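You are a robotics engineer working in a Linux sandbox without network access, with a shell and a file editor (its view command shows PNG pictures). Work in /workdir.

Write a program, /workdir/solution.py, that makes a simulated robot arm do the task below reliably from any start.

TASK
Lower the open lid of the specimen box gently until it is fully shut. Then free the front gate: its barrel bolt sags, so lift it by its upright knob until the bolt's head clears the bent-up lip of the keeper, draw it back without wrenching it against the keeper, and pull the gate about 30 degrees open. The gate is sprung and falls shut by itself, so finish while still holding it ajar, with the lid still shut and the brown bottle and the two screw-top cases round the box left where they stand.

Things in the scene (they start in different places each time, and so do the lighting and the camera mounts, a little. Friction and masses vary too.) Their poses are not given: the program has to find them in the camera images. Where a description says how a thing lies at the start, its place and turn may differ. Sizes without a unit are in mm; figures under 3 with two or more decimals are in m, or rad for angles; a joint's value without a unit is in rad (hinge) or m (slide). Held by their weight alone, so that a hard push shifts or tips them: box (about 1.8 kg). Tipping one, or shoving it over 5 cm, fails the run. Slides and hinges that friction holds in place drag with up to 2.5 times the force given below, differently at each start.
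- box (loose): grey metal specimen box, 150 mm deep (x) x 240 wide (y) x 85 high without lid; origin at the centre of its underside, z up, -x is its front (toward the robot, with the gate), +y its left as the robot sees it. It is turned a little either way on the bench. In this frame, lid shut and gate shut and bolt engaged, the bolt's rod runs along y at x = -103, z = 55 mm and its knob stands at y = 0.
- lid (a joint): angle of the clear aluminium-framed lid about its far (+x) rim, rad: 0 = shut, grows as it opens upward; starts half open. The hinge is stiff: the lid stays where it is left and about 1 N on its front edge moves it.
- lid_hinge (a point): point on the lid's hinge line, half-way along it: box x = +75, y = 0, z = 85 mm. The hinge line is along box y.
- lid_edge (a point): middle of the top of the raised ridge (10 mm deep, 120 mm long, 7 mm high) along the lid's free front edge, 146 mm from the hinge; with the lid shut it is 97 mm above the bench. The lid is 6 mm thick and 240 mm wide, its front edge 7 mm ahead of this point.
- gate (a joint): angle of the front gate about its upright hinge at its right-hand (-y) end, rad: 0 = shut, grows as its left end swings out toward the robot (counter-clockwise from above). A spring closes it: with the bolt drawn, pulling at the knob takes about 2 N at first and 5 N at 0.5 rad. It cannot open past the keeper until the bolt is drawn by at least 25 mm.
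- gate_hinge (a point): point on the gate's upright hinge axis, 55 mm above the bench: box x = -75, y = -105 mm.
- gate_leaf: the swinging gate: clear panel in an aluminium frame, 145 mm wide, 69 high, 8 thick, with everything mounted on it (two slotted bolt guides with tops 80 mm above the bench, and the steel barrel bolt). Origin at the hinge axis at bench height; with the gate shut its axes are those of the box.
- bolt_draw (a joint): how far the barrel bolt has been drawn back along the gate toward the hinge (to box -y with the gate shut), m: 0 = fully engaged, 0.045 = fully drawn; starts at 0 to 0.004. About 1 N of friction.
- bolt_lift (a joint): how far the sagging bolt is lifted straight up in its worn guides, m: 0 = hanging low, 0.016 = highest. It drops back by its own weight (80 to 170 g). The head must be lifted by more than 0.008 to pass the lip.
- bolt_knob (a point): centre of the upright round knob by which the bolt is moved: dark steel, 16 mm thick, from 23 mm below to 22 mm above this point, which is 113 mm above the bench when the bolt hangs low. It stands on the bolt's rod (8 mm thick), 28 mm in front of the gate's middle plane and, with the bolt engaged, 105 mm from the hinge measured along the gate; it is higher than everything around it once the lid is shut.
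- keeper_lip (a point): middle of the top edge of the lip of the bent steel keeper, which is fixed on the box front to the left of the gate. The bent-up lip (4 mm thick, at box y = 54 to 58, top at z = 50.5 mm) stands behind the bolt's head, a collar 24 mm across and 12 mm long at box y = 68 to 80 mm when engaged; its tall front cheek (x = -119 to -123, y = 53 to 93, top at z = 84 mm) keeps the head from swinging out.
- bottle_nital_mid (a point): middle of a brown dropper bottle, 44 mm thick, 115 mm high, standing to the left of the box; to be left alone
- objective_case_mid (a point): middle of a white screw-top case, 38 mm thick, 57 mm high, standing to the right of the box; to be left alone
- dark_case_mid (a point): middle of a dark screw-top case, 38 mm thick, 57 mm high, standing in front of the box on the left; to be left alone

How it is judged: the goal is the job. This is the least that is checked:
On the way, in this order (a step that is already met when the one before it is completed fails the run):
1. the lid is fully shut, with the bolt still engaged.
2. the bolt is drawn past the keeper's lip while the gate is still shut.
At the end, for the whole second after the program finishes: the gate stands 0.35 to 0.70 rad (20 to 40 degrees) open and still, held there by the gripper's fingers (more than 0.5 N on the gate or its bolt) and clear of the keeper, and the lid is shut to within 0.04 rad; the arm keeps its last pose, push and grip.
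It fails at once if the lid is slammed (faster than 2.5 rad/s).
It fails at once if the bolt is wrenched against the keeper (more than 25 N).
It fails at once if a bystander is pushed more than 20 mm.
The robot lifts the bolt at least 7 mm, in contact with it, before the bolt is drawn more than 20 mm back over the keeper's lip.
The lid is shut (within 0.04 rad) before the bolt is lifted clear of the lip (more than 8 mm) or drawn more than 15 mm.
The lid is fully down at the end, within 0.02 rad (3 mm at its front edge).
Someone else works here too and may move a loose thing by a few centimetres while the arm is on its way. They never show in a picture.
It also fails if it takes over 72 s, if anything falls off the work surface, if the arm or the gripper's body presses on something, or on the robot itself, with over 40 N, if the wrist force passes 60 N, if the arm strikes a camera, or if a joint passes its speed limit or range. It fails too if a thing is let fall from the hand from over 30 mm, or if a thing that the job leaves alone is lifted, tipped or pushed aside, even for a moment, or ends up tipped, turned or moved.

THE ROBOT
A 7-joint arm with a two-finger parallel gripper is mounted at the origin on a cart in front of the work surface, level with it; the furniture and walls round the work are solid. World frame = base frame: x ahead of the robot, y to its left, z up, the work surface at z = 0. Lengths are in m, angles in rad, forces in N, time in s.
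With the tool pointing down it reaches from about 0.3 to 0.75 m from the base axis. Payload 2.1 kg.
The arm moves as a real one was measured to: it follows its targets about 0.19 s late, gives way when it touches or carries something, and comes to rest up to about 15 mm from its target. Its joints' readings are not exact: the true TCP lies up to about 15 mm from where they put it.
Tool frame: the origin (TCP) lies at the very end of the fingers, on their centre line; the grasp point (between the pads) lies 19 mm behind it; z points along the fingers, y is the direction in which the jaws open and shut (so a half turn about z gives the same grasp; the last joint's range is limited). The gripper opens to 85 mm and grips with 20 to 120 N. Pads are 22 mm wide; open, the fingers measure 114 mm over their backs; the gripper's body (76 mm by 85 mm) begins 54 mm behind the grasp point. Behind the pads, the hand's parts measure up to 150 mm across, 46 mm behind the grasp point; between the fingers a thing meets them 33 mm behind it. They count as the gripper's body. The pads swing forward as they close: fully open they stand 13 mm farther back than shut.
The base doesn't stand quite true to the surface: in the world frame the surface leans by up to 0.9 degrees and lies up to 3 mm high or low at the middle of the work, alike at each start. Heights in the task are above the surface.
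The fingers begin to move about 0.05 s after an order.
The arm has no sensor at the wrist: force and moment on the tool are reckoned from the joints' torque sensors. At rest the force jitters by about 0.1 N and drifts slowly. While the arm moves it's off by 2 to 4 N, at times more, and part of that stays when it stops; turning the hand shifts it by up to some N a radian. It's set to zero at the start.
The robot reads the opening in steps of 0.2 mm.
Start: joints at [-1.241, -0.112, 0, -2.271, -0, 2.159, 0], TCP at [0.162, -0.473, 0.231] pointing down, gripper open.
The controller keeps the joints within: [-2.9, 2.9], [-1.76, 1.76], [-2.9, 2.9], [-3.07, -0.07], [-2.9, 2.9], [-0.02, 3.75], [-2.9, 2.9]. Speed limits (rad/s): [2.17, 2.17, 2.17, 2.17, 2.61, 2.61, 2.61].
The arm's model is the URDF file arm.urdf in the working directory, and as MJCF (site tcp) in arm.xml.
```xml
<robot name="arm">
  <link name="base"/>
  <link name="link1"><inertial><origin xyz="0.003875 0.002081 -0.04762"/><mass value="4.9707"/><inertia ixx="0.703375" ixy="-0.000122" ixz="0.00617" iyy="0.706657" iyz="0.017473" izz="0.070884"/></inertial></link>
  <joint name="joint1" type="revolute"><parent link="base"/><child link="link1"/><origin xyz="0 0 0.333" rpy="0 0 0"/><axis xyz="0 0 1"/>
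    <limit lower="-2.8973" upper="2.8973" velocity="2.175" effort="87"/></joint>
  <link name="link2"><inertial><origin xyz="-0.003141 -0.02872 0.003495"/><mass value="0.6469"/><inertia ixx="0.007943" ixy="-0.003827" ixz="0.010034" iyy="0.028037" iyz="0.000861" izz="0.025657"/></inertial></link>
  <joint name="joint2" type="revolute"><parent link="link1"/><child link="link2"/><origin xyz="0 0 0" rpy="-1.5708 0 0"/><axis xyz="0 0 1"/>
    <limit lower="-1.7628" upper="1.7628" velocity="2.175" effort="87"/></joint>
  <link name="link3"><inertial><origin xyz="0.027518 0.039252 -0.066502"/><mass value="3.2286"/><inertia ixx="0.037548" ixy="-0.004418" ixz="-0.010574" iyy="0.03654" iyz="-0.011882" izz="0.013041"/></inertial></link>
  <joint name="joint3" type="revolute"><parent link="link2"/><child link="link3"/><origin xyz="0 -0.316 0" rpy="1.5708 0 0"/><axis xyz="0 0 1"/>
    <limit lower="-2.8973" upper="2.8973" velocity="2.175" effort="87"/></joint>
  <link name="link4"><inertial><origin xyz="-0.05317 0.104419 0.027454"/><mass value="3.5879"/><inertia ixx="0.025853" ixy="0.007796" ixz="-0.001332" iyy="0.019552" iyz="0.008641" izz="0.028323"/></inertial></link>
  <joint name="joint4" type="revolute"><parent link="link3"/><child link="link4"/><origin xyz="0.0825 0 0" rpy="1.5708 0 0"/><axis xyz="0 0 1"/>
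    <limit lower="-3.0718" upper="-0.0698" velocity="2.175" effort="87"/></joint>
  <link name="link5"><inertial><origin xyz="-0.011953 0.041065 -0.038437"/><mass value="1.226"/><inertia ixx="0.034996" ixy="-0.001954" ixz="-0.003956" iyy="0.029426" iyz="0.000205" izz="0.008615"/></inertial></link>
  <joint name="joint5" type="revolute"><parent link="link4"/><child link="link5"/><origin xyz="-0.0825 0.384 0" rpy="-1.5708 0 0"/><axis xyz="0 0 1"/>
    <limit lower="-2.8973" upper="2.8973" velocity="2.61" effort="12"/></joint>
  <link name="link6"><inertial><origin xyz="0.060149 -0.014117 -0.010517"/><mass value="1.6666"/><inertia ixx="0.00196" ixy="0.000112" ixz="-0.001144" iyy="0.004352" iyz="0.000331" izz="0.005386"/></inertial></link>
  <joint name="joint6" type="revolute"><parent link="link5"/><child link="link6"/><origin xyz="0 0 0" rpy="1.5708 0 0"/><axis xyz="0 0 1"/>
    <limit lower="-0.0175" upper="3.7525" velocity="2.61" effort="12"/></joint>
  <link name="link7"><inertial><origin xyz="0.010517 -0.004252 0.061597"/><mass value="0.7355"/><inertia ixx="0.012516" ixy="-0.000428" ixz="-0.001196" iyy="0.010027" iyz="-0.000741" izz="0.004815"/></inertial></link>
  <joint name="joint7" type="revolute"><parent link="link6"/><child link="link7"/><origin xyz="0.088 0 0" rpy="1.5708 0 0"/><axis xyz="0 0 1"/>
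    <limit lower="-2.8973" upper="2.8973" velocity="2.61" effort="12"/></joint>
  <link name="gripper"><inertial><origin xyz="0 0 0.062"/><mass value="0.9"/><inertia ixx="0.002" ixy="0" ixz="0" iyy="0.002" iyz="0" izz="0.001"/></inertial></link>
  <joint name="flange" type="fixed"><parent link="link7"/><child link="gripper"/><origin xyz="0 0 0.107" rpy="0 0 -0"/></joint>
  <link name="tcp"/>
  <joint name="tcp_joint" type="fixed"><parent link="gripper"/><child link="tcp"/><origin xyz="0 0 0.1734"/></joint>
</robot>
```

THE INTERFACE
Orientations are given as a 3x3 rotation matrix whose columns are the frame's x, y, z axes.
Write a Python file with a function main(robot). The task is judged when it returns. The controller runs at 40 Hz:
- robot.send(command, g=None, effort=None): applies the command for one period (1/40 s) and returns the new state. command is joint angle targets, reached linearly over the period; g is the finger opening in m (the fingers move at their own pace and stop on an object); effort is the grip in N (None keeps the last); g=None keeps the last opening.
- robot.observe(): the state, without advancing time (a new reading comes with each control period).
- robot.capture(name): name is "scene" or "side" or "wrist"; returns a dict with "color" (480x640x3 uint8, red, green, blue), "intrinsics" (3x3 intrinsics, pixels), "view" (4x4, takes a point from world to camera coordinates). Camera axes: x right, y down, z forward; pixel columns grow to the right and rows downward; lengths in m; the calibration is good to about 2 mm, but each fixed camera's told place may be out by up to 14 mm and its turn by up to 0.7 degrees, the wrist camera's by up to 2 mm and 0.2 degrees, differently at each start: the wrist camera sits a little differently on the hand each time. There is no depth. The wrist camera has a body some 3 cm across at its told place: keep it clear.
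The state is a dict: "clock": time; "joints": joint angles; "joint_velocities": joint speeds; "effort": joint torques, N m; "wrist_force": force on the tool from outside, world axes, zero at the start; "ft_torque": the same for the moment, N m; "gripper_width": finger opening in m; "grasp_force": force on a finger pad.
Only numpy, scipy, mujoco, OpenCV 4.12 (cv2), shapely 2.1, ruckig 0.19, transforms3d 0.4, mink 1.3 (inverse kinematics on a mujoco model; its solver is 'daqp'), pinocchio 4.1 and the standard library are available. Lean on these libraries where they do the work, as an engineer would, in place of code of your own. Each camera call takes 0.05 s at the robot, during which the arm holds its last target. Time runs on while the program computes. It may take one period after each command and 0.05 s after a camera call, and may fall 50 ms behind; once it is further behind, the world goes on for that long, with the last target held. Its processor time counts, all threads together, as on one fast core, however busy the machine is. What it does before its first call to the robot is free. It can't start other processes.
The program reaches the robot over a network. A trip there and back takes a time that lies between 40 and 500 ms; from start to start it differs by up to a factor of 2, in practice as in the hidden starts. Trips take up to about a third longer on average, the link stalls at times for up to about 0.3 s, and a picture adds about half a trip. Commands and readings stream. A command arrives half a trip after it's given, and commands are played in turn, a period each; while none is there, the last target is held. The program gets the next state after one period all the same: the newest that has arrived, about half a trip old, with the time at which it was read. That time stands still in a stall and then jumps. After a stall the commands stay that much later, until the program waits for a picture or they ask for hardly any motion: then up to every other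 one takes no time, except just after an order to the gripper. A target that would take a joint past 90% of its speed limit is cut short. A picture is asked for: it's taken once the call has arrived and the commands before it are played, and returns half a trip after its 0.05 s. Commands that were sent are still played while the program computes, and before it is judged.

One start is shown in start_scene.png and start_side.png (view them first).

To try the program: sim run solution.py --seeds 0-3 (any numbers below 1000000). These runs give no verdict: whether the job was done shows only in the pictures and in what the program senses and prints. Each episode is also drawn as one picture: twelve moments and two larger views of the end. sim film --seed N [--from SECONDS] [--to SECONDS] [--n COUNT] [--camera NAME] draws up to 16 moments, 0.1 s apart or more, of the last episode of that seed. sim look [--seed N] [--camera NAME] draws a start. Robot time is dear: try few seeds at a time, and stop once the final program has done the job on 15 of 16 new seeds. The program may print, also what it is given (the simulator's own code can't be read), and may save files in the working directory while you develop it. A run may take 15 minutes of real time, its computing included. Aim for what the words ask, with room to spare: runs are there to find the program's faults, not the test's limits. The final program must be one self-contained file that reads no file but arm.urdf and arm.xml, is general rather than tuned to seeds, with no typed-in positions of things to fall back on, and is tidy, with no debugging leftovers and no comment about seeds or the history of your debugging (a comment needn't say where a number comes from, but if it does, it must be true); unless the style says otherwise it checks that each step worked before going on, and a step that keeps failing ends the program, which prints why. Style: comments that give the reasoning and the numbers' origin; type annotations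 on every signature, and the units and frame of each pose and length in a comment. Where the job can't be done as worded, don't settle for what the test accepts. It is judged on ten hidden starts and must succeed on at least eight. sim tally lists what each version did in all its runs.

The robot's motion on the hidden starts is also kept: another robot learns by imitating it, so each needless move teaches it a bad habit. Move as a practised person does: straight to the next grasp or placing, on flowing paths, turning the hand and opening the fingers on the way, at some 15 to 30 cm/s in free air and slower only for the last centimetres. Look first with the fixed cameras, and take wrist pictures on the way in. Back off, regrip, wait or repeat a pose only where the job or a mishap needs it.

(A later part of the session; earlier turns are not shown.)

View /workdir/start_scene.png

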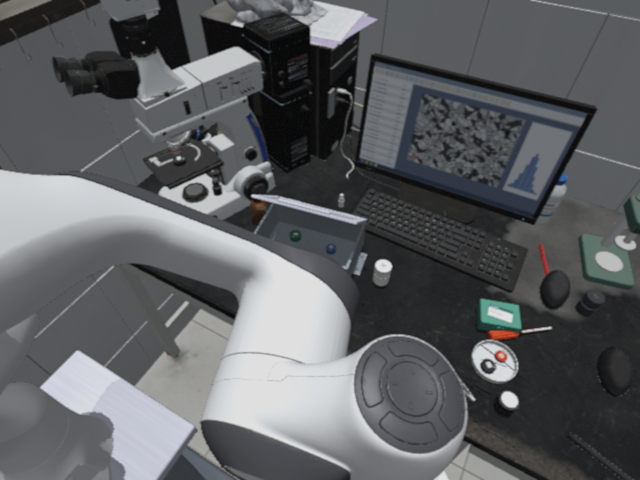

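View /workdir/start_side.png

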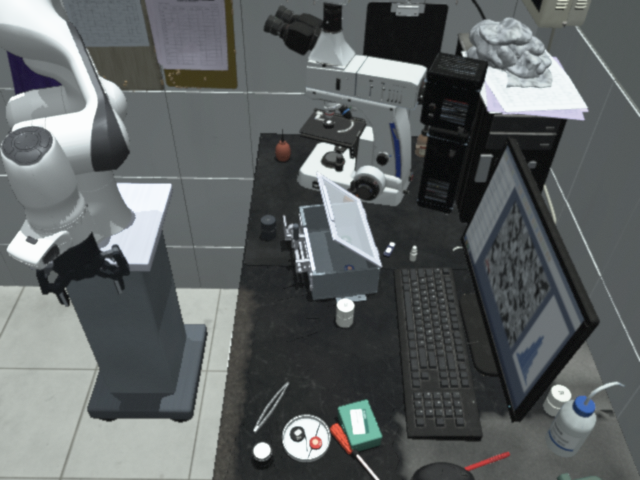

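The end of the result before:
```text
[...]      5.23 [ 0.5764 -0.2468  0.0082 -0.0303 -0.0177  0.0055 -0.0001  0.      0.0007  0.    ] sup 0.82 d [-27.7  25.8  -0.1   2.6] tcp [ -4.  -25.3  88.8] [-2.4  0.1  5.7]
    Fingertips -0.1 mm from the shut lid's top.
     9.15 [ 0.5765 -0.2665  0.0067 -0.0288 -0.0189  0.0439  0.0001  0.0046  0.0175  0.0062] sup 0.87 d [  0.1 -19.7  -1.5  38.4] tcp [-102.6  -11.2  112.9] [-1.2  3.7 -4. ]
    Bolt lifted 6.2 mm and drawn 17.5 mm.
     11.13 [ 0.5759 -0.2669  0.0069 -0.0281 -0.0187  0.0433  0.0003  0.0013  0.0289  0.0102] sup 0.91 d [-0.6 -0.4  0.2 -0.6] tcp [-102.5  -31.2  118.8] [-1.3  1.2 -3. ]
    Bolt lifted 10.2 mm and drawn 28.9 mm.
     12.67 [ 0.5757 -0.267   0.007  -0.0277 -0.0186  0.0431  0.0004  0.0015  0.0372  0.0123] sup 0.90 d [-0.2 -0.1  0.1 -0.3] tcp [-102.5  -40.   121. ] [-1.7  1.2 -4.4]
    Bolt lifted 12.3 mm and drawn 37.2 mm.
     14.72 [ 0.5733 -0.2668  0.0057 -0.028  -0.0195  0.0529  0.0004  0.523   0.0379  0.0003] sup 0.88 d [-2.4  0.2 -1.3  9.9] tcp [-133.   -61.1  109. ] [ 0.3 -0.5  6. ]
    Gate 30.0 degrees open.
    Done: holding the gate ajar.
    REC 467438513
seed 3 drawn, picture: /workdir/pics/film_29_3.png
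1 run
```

```bash
cd /workdir; cat solution.py | sed -n '1,125p;255,720p'; awk 'length>110' solution.py | wc -l
```

```bash
cd /workdir; sed -n '400,500p' solution.py
```

```text
"""Shut the specimen box's lid, lift and draw its bolt, and hold its gate 30 degrees open.

The side camera finds the box. The hand goes above the lid, takes a wrist picture and sweeps the
lid down with its fingertips. A second wrist picture, taken while they rest on the lid, confirms
that and places the knob. One grip on the knob then does the lift, the draw and the pull.

Units are m, rad, N and s unless stated. "World" is the base frame as the joint readings give it;
"box frame" is the task's: origin under the box's centre, -x toward the gate, z up.
"""
import itertools
from typing import Any, Callable, NamedTuple

import cv2
import mink
import mujoco
import numpy as np
import ruckig
from numpy.typing import ArrayLike
from scipy.interpolate import BSpline, CubicSpline
from scipy.spatial.transform import Rotation

Array = np.ndarray
Span = tuple[float, float]

cv2.setNumThreads(1)  # all threads' time is charged, so more of them gain nothing


class StepFailed(Exception):
    """A step of the job could not be done; the message says why."""


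# --------------------------------------------------------------------------------------------
# Seeing the box: an articulated model whose edges are matched to the edges in a picture
# --------------------------------------------------------------------------------------------

# A box state is a vector of ten numbers: the box's origin in the world (m), its turn about the
# world's x, y and z axes (rad), and the lid (rad), gate (rad), bolt draw (m) and bolt lift (m).
X, Y, Z, ROLL, PITCH, YAW, LID, GATE, DRAW, LIFT = range(10)

DARK, BRIGHT, HAND = 0, 1, 2  # how a solid looks; the bench behind it counts as DARK
FAINT_EDGE, CLEAR_EDGE = 2.0, 5.0  # grey levels per pixel: the noise floor, and a full edge above it
INNER_WEIGHT = 0.4  # edges between two bright parts come and go with the light, so count less


def solid(shade: int, x: Span, y: Span, z: Span, round_about: str = "") -> str:
    """MJCF of a block, or of a cylinder about axis "y" or "z", spanning x, y, z (mm, body frame)."""
    span = np.array([x, y, z]) / 1000
    half = (span[:, 1] - span[:, 0]) / 2
    shape = {"": 'type="box" size="{0} {1} {2}"',
             "y": 'type="cylinder" size="{0} {1}" zaxis="0 1 0"',
             "z": 'type="cylinder" size="{0} {2}"'}[round_about].format(*half)
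    return '<geom group="{}" pos="{} {} {}" {}/>'.format(shade, *span.mean(axis=1), shape)


# Box frame, everything shut. Sizes that the task does not give (front face, foot, gate frame,
# guides, plates, end of the rod) were measured or estimated in pictures. The two fingers and
# the palm (tool frame, jaws shut) are only there to say what they hide from the wrist camera.
BOX_MJCF = f"""
<mujoco><worldbody>
  <body name="box">
    <joint type="slide" axis="1 0 0"/><joint type="slide" axis="0 1 0"/>
    <joint type="slide" axis="0 0 1"/>
    <joint axis="1 0 0"/><joint axis="0 1 0"/><joint axis="0 0 1"/>
    {solid(BRIGHT, (-71, 75), (-120, 120), (0, 85))}        <!-- body -->
    {solid(BRIGHT, (-79, -71), (45, 120), (0, 85))}         <!-- front wall, left of the gate -->
    {solid(BRIGHT, (-79, -71), (-120, -109), (0, 85))}      <!-- hinge post -->
    {solid(BRIGHT, (-79, -71), (-109, 45), (0, 12))}        <!-- sill -->
    {solid(BRIGHT, (-25, 45), (-139, -120), (0, 3))}        <!-- foot -->
    {solid(BRIGHT, (-123, -119), (53, 93), (36, 84))}       <!-- keeper's cheek -->
    {solid(BRIGHT, (-119, -79), (54, 93), (36, 40))}        <!-- keeper's floor -->
    {solid(BRIGHT, (-119, -79), (54, 58), (40, 50.5))}      <!-- keeper's lip -->
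    {solid(BRIGHT, (-82, -79), (54, 100), (36, 78))}        <!-- keeper's back plate -->
    {solid(BRIGHT, (-85, -76), (-110, -101), (22, 34), "z")}  <!-- hinge knuckles -->
    {solid(BRIGHT, (-85, -76), (-110, -101), (62, 74), "z")}
    <body name="lid">
      <joint axis="0 1 0" pos="0.075 0 0.085"/>
      {solid(BRIGHT, (-78, 75), (-120, 120), (85, 91))}     <!-- panel -->
      {solid(BRIGHT, (-76, -66), (-60, 60), (91, 97))}      <!-- ridge -->
    </body>
    <body name="gate">
      <joint axis="0 0 1" pos="-0.075 -0.105 0"/>
      {solid(BRIGHT, (-79, -71), (-101, 44), (13, 82))}     <!-- leaf -->
      {solid(BRIGHT, (-111, -79), (14, 22), (46, 80))}      <!-- guides -->
      {solid(BRIGHT, (-111, -79), (-69, -61), (46, 80))}
      {solid(BRIGHT, (-82, -79), (-76, 32), (46, 68))}      <!-- their back plate -->
      <body name="slide">
        <joint type="slide" axis="0 -1 0"/>
        {solid(BRIGHT, (-94, -89), (-68, 27), (58, 65))}    <!-- rail that is drawn with the bolt -->
        <body name="bolt">
          <joint type="slide" axis="0 0 1"/>
          {solid(BRIGHT, (-107, -99), (-76, 68), (51, 59), "y")}   <!-- rod -->
          {solid(BRIGHT, (-115, -91), (68, 80), (43, 67), "y")}    <!-- head -->
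          {solid(BRIGHT, (-107, -99), (-4, 4), (55, 90), "z")}     <!-- stem -->
          {solid(DARK, (-111, -95), (-8, 8), (90, 135), "z")}      <!-- knob -->
        </body>
      </body>
    </body>
  </body>
  <body mocap="true">{solid(HAND, (-12, 12), (-2, 9), (-45, 0))}
    {solid(HAND, (-12, 12), (0, 17), (-45, -12))}{solid(HAND, (-9, 9), (-6, 45), (-70, -42))}</body>
  <body mocap="true">{solid(HAND, (-12, 12), (-9, 2), (-45, 0))}
    {solid(HAND, (-12, 12), (-17, 0), (-45, -12))}{solid(HAND, (-9, 9), (-45, 6), (-70, -42))}</body>
  <body mocap="true">{solid(HAND, (-12, 12), (-75, 75), (-85, -70))}</body>
</worldbody></mujoco>"""


class Picture:
    """A camera picture with its calibration (world frame, m) and brightness gradients."""

    def __init__(self, shot: dict) -> None:
        self.view = np.asarray(shot["view"], float)
        self.matrix = np.asarray(shot["intrinsics"]) @ self.view[:3]  # world point -> pixel
        self.eye = np.linalg.inv(self.view)[:3, 3]
        self.unproject = np.linalg.inv(self.matrix[:, :3])  # pixel -> world direction
        grey = cv2.cvtColor(shot["color"], cv2.COLOR_RGB2GRAY).astype(np.float32)
        grey = cv2.GaussianBlur(grey, (0, 0), 0.7)
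        self.gradient = np.dstack([cv2.Sobel(grey, cv2.CV_32F, 1, 0, scale=1 / 8),
                                   cv2.Sobel(grey, cv2.CV_32F, 0, 1, scale=1 / 8)])

    def project(self, points: Array) -> tuple[Array, Array]:
        """Pixels and depths (m) of world points (m)."""
        h = points @ self.matrix[:, :3].T + self.matrix[:, 3]
        return h[:, :2] / h[:, 2:], h[:, 2]

    def edge_maps(self, slack: int) -> list[Array]:
            edges = self.edges(picture, guess, every)
            facing = np.rint(np.arctan2(edges.normals[:, 1], edges.normals[:, 0]) * 8 / np.pi).astype(int)
            layers = np.where(edges.signed, facing % 16, 16 + facing % 8)
            weights = np.where(edges.signed, 1.0, INNER_WEIGHT)
            origins = (edges.points + corner) @ to_map[:, :3].T + to_map[:, 3]
            score = np.zeros(cells[::-1], np.float32)
            for origin, layer, weight in zip(origins, layers, weights):
                homography[:, 2] = origin
                warped = cv2.warpPerspective(maps[layer], homography, cells,
                                             flags=cv2.WARP_INVERSE_MAP | cv2.INTER_NEAREST)
                score = cv2.scaleAdd(warped, weight, score)
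            _, best, _, cell = cv2.minMaxLoc(score)
            state = guess.copy()
            state[:2] += corner[:2] + pitch * np.array(cell)
            found.append((best / max(weights.sum(), 1.0), state))
        return [state for _, state in sorted(found, key=lambda pair: -pair[0])]

    @staticmethod
    def _match(picture: Picture, edges: Edges, radius: float) -> tuple[Array, Array]:
        """Offset (pixels along its normal) and clarity (0 to 1) of the picture's edge at each point."""
        offsets = np.arange(-radius - 1, radius + 1.5)
        probes = (edges.pixels[:, None] + offsets[:, None] * edges.normals[:, None]).astype(np.float32)
        gradient = cv2.remap(picture.gradient, probes, None, cv2.INTER_LINEAR)
        across = np.einsum("nki,ni->nk", gradient, edges.normals)
        across = np.where(edges.signed[:, None], across, np.abs(across))
        before, here, after = across[:, :-2], across[:, 1:-1], across[:, 2:]
        is_edge = (here >= before) & (here > after) & (here > 0.85 * np.linalg.norm(gradient[:, 1:-1], axis=2))
        clarity = is_edge * np.clip((here - FAINT_EDGE) / CLEAR_EDGE, 0, 1)
        pick = np.arange(len(here)), np.argmax(clarity * np.exp(-(offsets[1:-1] / radius) ** 2), axis=1)
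        bend = np.minimum(before[pick] - 2 * here[pick] + after[pick], -1e-6)
        peak = np.clip(0.5 * (before[pick] - after[pick]) / bend, -1, 1)  # parabola through 3 values
        return offsets[1:-1][pick[1]] + peak, clarity[pick]

    def refine(self, picture: Picture, start: Array, spread: Array, radii: tuple[int, ...]) -> Fit:
        """Pull the model's edges onto the picture's, looking ever fewer pixels (radii) around.

        Each round is a robust Gauss-Newton step; spread (one standard deviation per state entry)
        holds near the start whatever the picture says little about.
        """
        state = start.copy()
        for radius in radii:
            edges = self.edges(picture, state)
            if edges.signed.sum() < 20:
                return Fit(state, 0.0)
            offsets, clarity = self._match(picture, edges, radius)
            # Pixels along the normal per metre of point motion, then per unit of each joint.
            depth = picture.project(edges.points)[1]
            along = np.sum(edges.normals * edges.pixels, axis=1)
            pull = (edges.normals @ picture.matrix[:2, :3] - np.outer(along, picture.matrix[2, :3])) / depth[:, None]
            swing = np.cross(self.data.xaxis, edges.points[:, None] - self.data.xanchor)
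            slides = self.model.jnt_type == mujoco.mjtJoint.mjJNT_SLIDE
            motion = np.where(slides[:, None], self.data.xaxis, swing)
            jacobian = np.einsum("nji,ni->nj", motion, pull) * self.moved_by[edges.bodies]
            # Neighbouring points err alike, so each counts as if it were 2 pixels uncertain.
            trust = clarity * np.where(edges.signed, 1.0, INNER_WEIGHT) / 2 ** 2
            change = np.zeros_like(state)
            for scale in (1.0, 0.5, 0.3, 0.3):
                weights = trust / (1 + ((offsets - jacobian @ change) / (scale * radius)) ** 2) ** 2
                normal = jacobian.T @ (weights[:, None] * jacobian) + np.diag(spread ** -2)
                change = np.linalg.solve(normal, jacobian.T @ (weights * offsets) + (start - state) / spread ** 2)
            state += change
        on_edge = clarity * (np.abs(offsets - jacobian @ change) < 1.5)
        return Fit(state, float(on_edge[edges.signed].mean()))


def pad_setback(opening: float) -> float:
    """How far (m) the fingertips stand behind the TCP at an opening (m).

    The stated 13 mm when fully open; the cube follows the flat start of the pads' arc.
    """
    return 0.013 * (opening / 0.085) ** 3


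# --------------------------------------------------------------------------------------------
# Moving the arm
# --------------------------------------------------------------------------------------------

PERIOD = 1 / 40
DOWN = Rotation.from_euler("x", np.pi)  # tool pointing down, jaws along y, camera toward -x

# The arm behaves like a spring and damper at the flange plus one in each joint, with dry friction
# in the joints. These figures were fitted to logged free motions. Left alone, the friction
# swallows half of a 12 mm lift, so the targets are led by the deflection the motion will need.
FLANGE_STIFFNESS = np.repeat([400.0, 15.0], 3)  # N/m, N m/rad
FLANGE_DAMPING = np.repeat([35.0, 1.8], 3)  # N s/m, N m s/rad
JOINT_STIFFNESS = np.array([40.0, 30, 50, 25, 35, 25, 10])  # N m/rad
JOINT_DAMPING = np.array([4.7, 7.8, 5.0, 5.9, 3.0, 2.3, 1.2])  # N m s/rad
FRICTION_FORWARD = np.array([0.48, 0.44, 0.47, 1.12, 1.25, 0.59, 0.42])  # N m
FRICTION_BACKWARD = np.array([-1.07, -1.67, -0.83, -0.72, -1.21, -0.65, -0.42])  # N m
FRICTION_REVERSAL = 0.002  # rad of joint travel over which the friction lead changes sides

FORCE_LIMIT = 15.0  # N beyond the planned force: above the reading's error, below the keeper's 25


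class Arm:
    """Streams smooth tool paths to the robot.

    A waypoint is twelve numbers in the world frame: the TCP (m), the hand's turn away from DOWN
    (rad, about x, y, z as in a box state), and the force (N) and moment (N m) to exert there.
    """

    def __init__(self, robot: Any) -> None:
        self.robot = robot
        self.model = mujoco.MjModel.from_xml_path("arm.xml")
        self.data = mujoco.MjData(self.model)
        self.state = robot.observe()
        self.ik = mink.Configuration(self.model)
        self.ik_tool = mink.FrameTask("tcp", "site", position_cost=1.0, orientation_cost=0.5)
        self.ik_limits = [mink.ConfigurationLimit(self.model)]
        self._start_from_readings()

    def _start_from_readings(self) -> None:
        """Begin the plan anew, at rest and unloaded, where the readings have the arm."""
        self.joints = np.array(self.state["joints"])  # rad, where the plan has the arm now
        self.target = self.joints.copy()  # rad, what is sent to keep it there
        self.friction = np.zeros(7)  # N m
        self.ik.update(self.joints)
        tool = self.tool()
        turn = (Rotation.from_matrix(tool[:3, :3]) * DOWN.inv()).as_euler("XYZ")
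        self.waypoint = np.r_[tool[:3, 3], turn, np.zeros(6)]

    def tool(self) -> Array:
        """The tool's pose (4x4, world, m) by the newest joint readings."""
        self.data.qpos[:] = self.state["joints"]
        mujoco.mj_kinematics(self.model, self.data)
        pose = np.eye(4)
        pose[:3, :3], pose[:3, 3] = self.data.site("tcp").xmat.reshape(3, 3), self.data.site("tcp").xpos
        return pose

    def tcp(self) -> Array:
        """The TCP (world, m) by the newest joint readings."""
        return self.tool()[:3, 3]

    def _solve(self, waypoint: Array) -> Array:
        """Joint angles (rad) for a waypoint close to the one solved before."""
        turn = mink.SO3.from_matrix((Rotation.from_euler("XYZ", waypoint[3:6]) * DOWN).as_matrix())
        self.ik_tool.set_target(mink.SE3.from_rotation_and_translation(turn, waypoint[:3]))
        for _ in range(2):
            velocity = mink.solve_ik(self.ik, [self.ik_tool], PERIOD, "daqp", damping=1e-6, limits=self.ik_limits)
            self.ik.integrate_inplace(velocity, PERIOD)
        return self.ik.q

    def _lead(self, before: Array, now: Array, after: Array, wrench: Array) -> Array:
        """The target (rad) that carries the arm through three successive joint poses (rad) while it
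        exerts a force and moment at the TCP (N, N m, world)."""
        model, data = self.model, self.data
        band = FRICTION_FORWARD - FRICTION_BACKWARD
        self.friction = np.clip(self.friction + band * (after - now) / FRICTION_REVERSAL,
< truncated lines 274-313 >
...           self.target = self._lead(before, now, after, waypoint[6:])
            self.state = self.robot.send(self.target, opening)
            self.waypoint, self.joints, before, now = waypoint, now, now, after
            # The readings come late, so they may show the planned force from any point of the move.
            felt = unloaded - self.state["wrist_force"]
            if np.linalg.norm(felt - path[:, 6:9], axis=1).min() > FORCE_LIMIT:
                self._start_from_readings()
                self.state = self.robot.send(self.target)
                return False
        return True

    def wait(self, done: Callable[[], bool], timeout: float) -> bool:
        """Hold the pose until the readings, which come late, show done(); False if they don't."""
        deadline = self.state["clock"] + timeout
        while not done():
            if self.state["clock"] > deadline:
                return False
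            self.state = self.robot.send(self.target)
        return True

    def at_rest(self) -> bool:
        """Whether the newest reading has every joint slower than 0.01 rad/s."""
        return np.abs(self.state["joint_velocities"]).max() < 0.01

    def set_jaws(self, opening: float, effort: float) -> None:
        """Order the jaws to an opening (m) with a grip force (N)."""
        self.state = self.robot.send(self.target, opening, effort)

    def picture(self, camera: str) -> Picture:
        """A picture taken after every command sent so far has been played."""
        shot = self.robot.capture(camera)
        self.state = self.robot.observe()
        return Picture(shot)


# --------------------------------------------------------------------------------------------
# The job
# --------------------------------------------------------------------------------------------

# From the task's description; box frame, m.
LID_HINGE = np.array([0.075, 0, 0.085])
LID_LENGTH, LID_THICKNESS = 0.153, 0.006
GATE_HINGE = np.array([-0.075, -0.105, 0])
KNOB_X, KNOB_THICKNESS = -0.103, 0.016
PAD_HALF_WIDTH = 0.011

OPENING = 0.046  # m: one setting both pushes the lid and passes the knob with 15 mm on each side
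PUSH_RADIUS = 0.115  # m from the lid's hinge: good leverage, yet 26 mm short of the ridge
LID_DRAG = 2.0  # N at that radius, of the 1.3 to 3.3 N that the stated friction allows
LID_PRESS = 6.0  # N: well above that drag, so fingers that stall under it are on a seated lid
GRASP_HEIGHT = 0.107  # m, TCP in the box frame: 10 mm over the ridge, 28 mm of knob in the pads
GRIP = 110.0  # N: the round knob must pass on the twist and the lean below without slipping
BOLT_WEIGHT, BOLT_DRAG = 1.2, 1.5  # N, near the middle of the stated ranges
LIFT_HEIGHT = 0.0125  # m: about midway between clearing the lip (8 mm) and the top stop (16 mm)
DRAW_LENGTH = 0.038  # m: the head leaves the cheek at 27 mm and the bolt's travel ends at 45 mm
GATE_ANGLE = np.radians(30)
GATE_PRELOAD, GATE_SPRING = 0.14, 0.42  # N m, N m/rad: the stated 2 N and 5 N at a 70 mm lever

# The box was measured to slide at as little as 3 N, and then the gate's own spring spins it round
# the gate's hinge. What resists is the friction of the corners far from that hinge, so the hand
# leans on the knob: 10 N at (-0.13, -0.06) m together with this moment, of which the arm's own give
# takes a good part, bears down on about the box's middle. Box frame; N and N m.
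LEAN_FORCE = np.array([-1.5, 0.5, -10.0])
LEAN_MOMENT = np.array([-2.0, 2.5, 0.0])

# How far a box state may be out before a picture (one standard deviation, in the state's order).
ON_BENCH = np.array([0.05, 0.05, 0.003, 0.01, 0.01, 0.2, 0.2, 1e-4, 0.001, 1e-4])
FROM_ABOVE = np.array([0.05, 0.05, 0.012, 0.03, 0.03, 0.2, 0.05, 1e-4, 0.003, 1e-4])
ON_THE_LID = np.array([0.05, 0.05, 0.004, 0.01, 0.01, 0.2, 0.002, 1e-4, 0.003, 1e-4])
KNOB_IN_HAND = np.array([0.01, 0.01, 0.002, 0.005, 0.005, 0.05, 0.002, 0.05, 0.005, 0.003])
MIN_SUPPORT = 0.6  # right fits show some 0.7 to 0.95 of their outline

ATTEMPTS = 3
LATE = 1.0  # s: a slow round trip of the network plus a stall


def variants(state: Array, changes: dict[int, ArrayLike]) -> list[Array]:
    """The box state with every combination of the changes (m or rad) added to the named entries."""
    states = np.tile(state, (int(np.prod([len(c) for c in changes.values()])), 1))
    states[:, list(changes)] += list(itertools.product(*changes.values()))
    return list(states)


class Job:
    """The steps of the task, and what is known of the box between them.

    The errors of the joint readings make the box look tilted by a degree or two to the wrist
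    camera. It is mostly the hand that is tilted, so paths are laid out in an upright box frame
    that agrees with the last picture at the TCP, and only the hand is turned by the tilt.
    """

    def __init__(self, robot: Any) -> None:
        self.model = BoxModel()
        self.arm = Arm(robot)
        self.box = np.zeros(10)  # box state, its origin that of the upright frame (world, m)

    def upright(self) -> Rotation:
        """The turn from the upright box frame to the world."""
        return Rotation.from_euler("z", self.box[YAW])

    def in_box(self, point: Array) -> Array:
        """A world point (m) in the box frame (m)."""
        return self.upright().inv().apply(point - self.box[:3])

    def tcp(self) -> Array:
        """The TCP (box frame, m) by the newest joint readings."""
        return self.in_box(self.arm.tcp())

    def waypoint(self, point: ArrayLike, force: ArrayLike = (0, 0, 0),
                 moment: ArrayLike = (0, 0, 0), turn: float = 0.0) -> Array:
        """The arm's waypoint for a TCP (m), force (N) and moment (N m) in the box frame, with the
        hand turned about the upright (rad)."""
        return np.r_[self.box[:3] + self.upright().apply(point), self.box[ROLL:YAW + 1] + (0, 0, turn),
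                     self.upright().apply(force), self.upright().apply(moment)]

    # ---- Looking

    def tilt_shift(self, state: Array) -> Array:
        """From the upright frame's origin to the tilted one's (world, m), both agreeing at the TCP."""
        lever = self.arm.tcp() - state[:3]
        return lever - Rotation.from_euler("XY", state[ROLL:YAW]).apply(lever)

    def picture(self, camera: str) -> tuple[Picture, Array]:
        """A picture, and the box state that the wrist camera should now see."""
        picture = self.arm.picture(camera)
        self.model.place_hand(self.arm.tool(), self.arm.state["gripper_width"])
        expected = self.box.copy()
        expected[:3] += self.tilt_shift(expected)
        return picture, expected

    def adopt(self, picture: Picture, starts: list[Array], spread: Array, radii: tuple[int, ...]) -> bool:
        """Refine each start and take the best as the box state; False if the picture bears none out."""
        fit = max((self.model.refine(picture, start, spread, radii) for start in starts),
                  key=lambda fit: fit.support)
        if fit.support < MIN_SUPPORT:
            print(f"The picture shows only {fit.support:.0%} of the box's outline.")
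            return False
        self.box = fit.state
        self.box[:3] -= self.tilt_shift(fit.state)
        return True

    def find_box(self) -> None:
        """Search the side picture for the box, over all the bench within the arm's reach.

        The arm stands in the scene camera's way at the start, so that one is not used.
        """
        middle_of_reach = np.array([0.55, 0, 0, 0, 0, 0, 0, 0, 0, 0])
        guesses = variants(middle_of_reach, {YAW: np.linspace(-0.5, 0.5, 11), LID: np.linspace(0.3, 1.1, 5)})
        for _ in range(ATTEMPTS):
            picture, _ = self.picture("side")
            found = self.model.search(picture, guesses, (0.25, 0.5), pitch=0.008, slack=3, every=11)
            if self.adopt(picture, found[:4], ON_BENCH, (5, 4, 3, 2, 2)):
                return
        raise StepFailed("the side camera does not show the box")

    def look_from_above(self, lid_changes: Array) -> bool:
        """Find the box again with the wrist camera: it may have been moved, the side camera and
        the joint readings are each out by a centimetre or two, and the lid by lid_changes (rad)."""
        picture, expected = self.picture("wrist")
        guesses = variants(expected, {Z: np.linspace(-0.012, 0.012, 3), YAW: np.linspace(-0.2, 0.2, 9),
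                                      LID: lid_changes})
        found = self.model.search(picture, guesses, (0.08, 0.08), pitch=0.004, slack=5, every=7)
        return self.adopt(picture, found[:3], FROM_ABOVE, (10, 8, 6, 4, 3, 2, 2))

    def look_from_lid(self) -> bool:
        """Place the box and its knob exactly, from the fingers' place on or just over the shut lid."""
        picture, expected = self.picture("wrist")
        guesses = variants(expected, {YAW: np.linspace(-0.16, 0.16, 9)})
        found = self.model.search(picture, guesses, (0.05, 0.05), pitch=0.002, slack=5, every=4)
        return self.adopt(picture, found[:2], ON_THE_LID, (12, 9, 6, 4, 3, 2, 2))

    def look_at_gate(self, slips: ArrayLike, draw_changes: ArrayLike) -> bool:
        """Measure bolt and gate with the knob in hand.

        The hand fixes which way the gate points and where the bolt is. What may be wrong is that
        the box has turned along with the gate by one of slips (rad), or that the bolt's draw is
        out by one of draw_changes (m).
        """
        picture, expected = self.picture("wrist")
        guesses = variants(expected, {YAW: slips, DRAW: draw_changes})
        for guess in guesses:
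            guess[GATE] -= guess[YAW] - expected[YAW]
        found = self.model.search(picture, guesses, (0.03, 0.03), pitch=0.002, slack=5, every=4)
        return self.adopt(picture, [expected, *found[:2]], KNOB_IN_HAND, (12, 9, 6, 4, 3, 2, 2))

    # ---- The lid

    @staticmethod
    def on_lid(angle: float) -> Array:
        """The TCP (box frame, m) that rests the fingertips' near edge on the lid at an angle (rad)."""
        touch = LID_HINGE + Rotation.from_euler("y", angle).apply((-PUSH_RADIUS, 0, LID_THICKNESS))
        return touch + (PAD_HALF_WIDTH, 0, -pad_setback(OPENING))

    def sweep_lid(self) -> bool:
        """From above the lid, hook over its edge and push it down; True if it is then seated."""
        angle = max(self.box[LID], 0.1)
        hook = self.on_lid(angle + 0.22)  # 25 mm clear of the lid, so that it is met square on
        path = [self.waypoint((hook[0], 0, max(self.tcp()[2] - 0.01, hook[2]))), self.waypoint(hook)]
        for a in np.linspace(angle, 0.06, 6):
            path.append(self.waypoint(self.on_lid(a), -LID_DRAG * np.array([np.sin(a), 0, np.cos(a)])))
        path.append(self.waypoint(self.on_lid(0.0), (0, 0, -LID_PRESS)))
        # 0.14 m/s turns the lid at 1.2 rad/s, half of a slam, and the last 5 cm are spent braking.
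        self.arm.move(path, 0.14, 0.2)
        self.box[LID] = 0.0
        if not self.look_from_lid():
            return False
        # A lid that is nearly shut looks shut from above, so the test is by touch: the pressing
        # fingertips must have stalled on the panel at its shut height, give or take twice the
        # wrist camera's 2 mm.
        self.arm.wait(self.arm.at_rest, LATE)
        miss = self.tcp() - self.on_lid(0.0)
        print(f"Fingertips {miss[2] * 1000:+.1f} mm from the shut lid's top.")
        return abs(miss[2]) < 0.004 and -0.02 < miss[0] < 0.04 and abs(miss[1]) < 0.08

    def shut_lid(self) -> None:
        """Go above the open lid, look, and push it shut."""
        opened = self.box[LID]
        # Box frame, m: 5 cm over the lid's edge, and near enough for the camera to see the keeper.
        above = np.array([-0.02, 0, LID_HINGE[2] + LID_LENGTH * np.sin(opened) + 0.05])
        goal = self.waypoint(above)
        midway = (self.arm.waypoint + goal) / 2
        midway[2] = max(midway[2], goal[2])  # gain the height early
        self.arm.move([midway, goal], 0.3, 0.8, OPENING)
        lid_changes = np.zeros(1)
        for attempt in range(ATTEMPTS):
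            if attempt:
                # After a mishap the lid may be at any angle, and the hand must rise before it crosses.
                self.arm.move([self.waypoint((*self.tcp()[:2], above[2])), self.waypoint(above)], 0.2, 0.5)
                self.box[LID], lid_changes = 0.0, np.arange(0, opened + 0.2, 0.1)
            if self.look_from_above(lid_changes) and self.sweep_lid():
                return
        raise StepFailed("the lid could not be seen or would not shut")

    # ---- The bolt and the gate

    def grasp_knob(self) -> None:
        """Slide the open fingers from the lid, over its ridge, to either side of the knob, and grip."""
        for attempt in range(ATTEMPTS):
            if attempt:
                self.arm.set_jaws(OPENING, GRIP)
                self.arm.wait(lambda: self.arm.state["gripper_width"] > OPENING - 0.005, LATE)
                self.arm.move([self.waypoint(self.on_lid(0.0) + (0, 0, 0.025))], 0.1, 0.3)
                if not self.look_from_lid():
                    continue
            knob = np.array([KNOB_X, -self.box[DRAW], GRASP_HEIGHT])
            x, y, _ = self.tcp()
            over = GRASP_HEIGHT + 0.006
            path = [(x, y, over), (max(x - 0.02, -0.065), knob[1], over), knob]
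            if not self.arm.move([self.waypoint(point) for point in path], 0.15, 0.4):
                continue
            if not self.arm.wait(lambda: np.linalg.norm(self.tcp() - knob) < 0.008, LATE):
                continue
            self.arm.set_jaws(0.0, GRIP)
            if self.arm.wait(self.holding, 2 * LATE):
                return
        raise StepFailed("the fingers did not close on the knob")

    def holding(self) -> bool:
        """Whether the pads squeeze something as thick as the knob (they give by some 3 mm)."""
        state = self.arm.state
        return state["grasp_force"] > GRIP / 2 and abs(state["gripper_width"] - KNOB_THICKNESS) < 0.006

    def lift_bolt(self, low: float) -> None:
        """Raise the bolt clear of the lip; low is the TCP's height (box frame, m) with it hanging."""
        goal = np.array([*self.tcp()[:2], low + LIFT_HEIGHT])
        for _ in range(ATTEMPTS):
            self.arm.move([self.waypoint(goal, (0, 0, BOLT_WEIGHT))], 0.05, 0.25)
            if self.arm.wait(lambda: self.tcp()[2] - low > 0.010, LATE):
                return
            goal[2] += min(low + LIFT_HEIGHT - self.tcp()[2], 0.004)  # what joint friction has kept back
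        raise StepFailed("the bolt would not lift")

    def draw_bolt(self) -> None:
        """Lift the bolt and draw it out of the keeper, the gate staying shut."""
        for _ in range(ATTEMPTS):
            zero = self.tcp() - (0, -self.box[DRAW], self.box[LIFT])  # TCP with the bolt low and home
            self.lift_bolt(zero[2])
            drawn = self.in_box(self.arm.waypoint[:3])
            drawn[1] = zero[1] - DRAW_LENGTH
6
```

```text
        model, data = self.model, self.data
        band = FRICTION_FORWARD - FRICTION_BACKWARD
        self.friction = np.clip(self.friction + band * (after - now) / FRICTION_REVERSAL,
                                FRICTION_BACKWARD, FRICTION_FORWARD)
        data.qpos[:] = now
        mujoco.mj_forward(model, data)
        flange, tip, inertial = np.zeros((6, 7)), np.zeros((6, 7)), np.zeros(7)
        mujoco.mj_jacBody(model, data, flange[:3], flange[3:], model.body("gripper").id)
        mujoco.mj_jacSite(model, data, tip[:3], tip[3:], model.site("tcp").id)
        mujoco.mj_mulM(model, data, inertial, (after - 2 * now + before) / PERIOD ** 2)
        stiffness = flange.T * FLANGE_STIFFNESS @ flange + np.diag(JOINT_STIFFNESS)
        damping = flange.T * FLANGE_DAMPING @ flange + np.diag(JOINT_DAMPING)
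        torque = inertial + damping @ (after - before) / (2 * PERIOD) + self.friction + tip.T @ wrench
        return now + np.linalg.solve(stiffness, torque)

    def _timed_path(self, waypoints: list[Array], speed: float, braking: float) -> Array:
        """One waypoint per period along a B-spline that rounds off the corners of the given ones."""
        control = np.array([self.waypoint, *waypoints])
        degree = min(3, len(control) - 1)
        knots = np.r_[np.zeros(degree), np.linspace(0, 1, len(control) - degree + 1), np.ones(degree)]
        dense = BSpline(knots, control, degree)(np.linspace(0, 1, 200))
        steps = np.diff(dense[:, :6], axis=0) * np.repeat([1.0, 0.1], 3)  # a radian counts as 0.1 m
        length = np.r_[0, np.cumsum(np.linalg.norm(steps, axis=1) + 1e-7)]
        plan, profile = ruckig.InputParameter(1), ruckig.Trajectory(1)
        plan.target_position = [length[-1]]
        plan.max_velocity, plan.max_jerk = [speed], [20 * speed]
        plan.max_acceleration, plan.min_acceleration = [max(3 * speed, braking)], [-braking]  # set off briskly
        ruckig.Ruckig(1).calculate(plan, profile)
        times = np.linspace(0, profile.duration, int(profile.duration / PERIOD) + 2)[1:]
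        return CubicSpline(length, dense)([profile.at_time(t)[0][0] for t in times])

    def move(self, waypoints: list[Array], speed: float, braking: float,
             opening: float | None = None) -> bool:
        """Follow the waypoints at a speed (m/s), brake (m/s^2) to a stop, set the jaws (m) on the way.

        Returns False if the hand met something; the arm then stops pushing and stays where it is.
        """
        path = self._timed_path(waypoints, speed, braking)
        unloaded = self.state["wrist_force"] + self.waypoint[6:9]
        before, now = self.joints, self._solve(path[0])
        for waypoint, following in zip([*path, path[-1]], [*path[1:], path[-1], path[-1]]):
            after = self._solve(following)
            self.target = self._lead(before, now, after, waypoint[6:])
            self.state = self.robot.send(self.target, opening)
            self.waypoint, self.joints, before, now = waypoint, now, now, after
            # The readings come late, so they may show the planned force from any point of the move.
            felt = unloaded - self.state["wrist_force"]
            if np.linalg.norm(felt - path[:, 6:9], axis=1).min() > FORCE_LIMIT:
                self._start_from_readings()
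                self.state = self.robot.send(self.target)
                return False
        return True

    def wait(self, done: Callable[[], bool], timeout: float) -> bool:
        """Hold the pose until the readings, which come late, show done(); False if they don't."""
        deadline = self.state["clock"] + timeout
        while not done():
            if self.state["clock"] > deadline:
                return False
            self.state = self.robot.send(self.target)
        return True

    def at_rest(self) -> bool:
        """Whether the newest reading has every joint slower than 0.01 rad/s."""
        return np.abs(self.state["joint_velocities"]).max() < 0.01

    def set_jaws(self, opening: float, effort: float) -> None:
        """Order the jaws to an opening (m) with a grip force (N)."""
        self.state = self.robot.send(self.target, opening, effort)

    def picture(self, camera: str) -> Picture:
        """A picture taken after every command sent so far has been played."""
        shot = self.robot.capture(camera)
        self.state = self.robot.observe()
        return Picture(shot)


# --------------------------------------------------------------------------------------------
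# The job
# --------------------------------------------------------------------------------------------

# From the task's description; box frame, m.
LID_HINGE = np.array([0.075, 0, 0.085])
LID_LENGTH, LID_THICKNESS = 0.153, 0.006
GATE_HINGE = np.array([-0.075, -0.105, 0])
KNOB_X, KNOB_THICKNESS = -0.103, 0.016
PAD_HALF_WIDTH = 0.011

OPENING = 0.046  # m: one setting both pushes the lid and passes the knob with 15 mm on each side
PUSH_RADIUS = 0.115  # m from the lid's hinge: good leverage, yet 26 mm short of the ridge
LID_DRAG = 2.0  # N at that radius, of the 1.3 to 3.3 N that the stated friction allows
LID_PRESS = 6.0  # N: well above that drag, so fingers that stall under it are on a seated lid
GRASP_HEIGHT = 0.107  # m, TCP in the box frame: 10 mm over the ridge, 28 mm of knob in the pads
GRIP = 110.0  # N: the round knob must pass on the twist and the lean below without slipping
BOLT_WEIGHT, BOLT_DRAG = 1.2, 1.5  # N, near the middle of the stated ranges
LIFT_HEIGHT = 0.0125  # m: about midway between clearing the lip (8 mm) and the top stop (16 mm)
DRAW_LENGTH = 0.038  # m: the head leaves the cheek at 27 mm and the bolt's travel ends at 45 mm
GATE_ANGLE = np.radians(30)
GATE_PRELOAD, GATE_SPRING = 0.14, 0.42  # N m, N m/rad: the stated 2 N and 5 N at a 70 mm lever

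# The box was measured to slide at as little as 3 N, and then the gate's own spring spins it round
```

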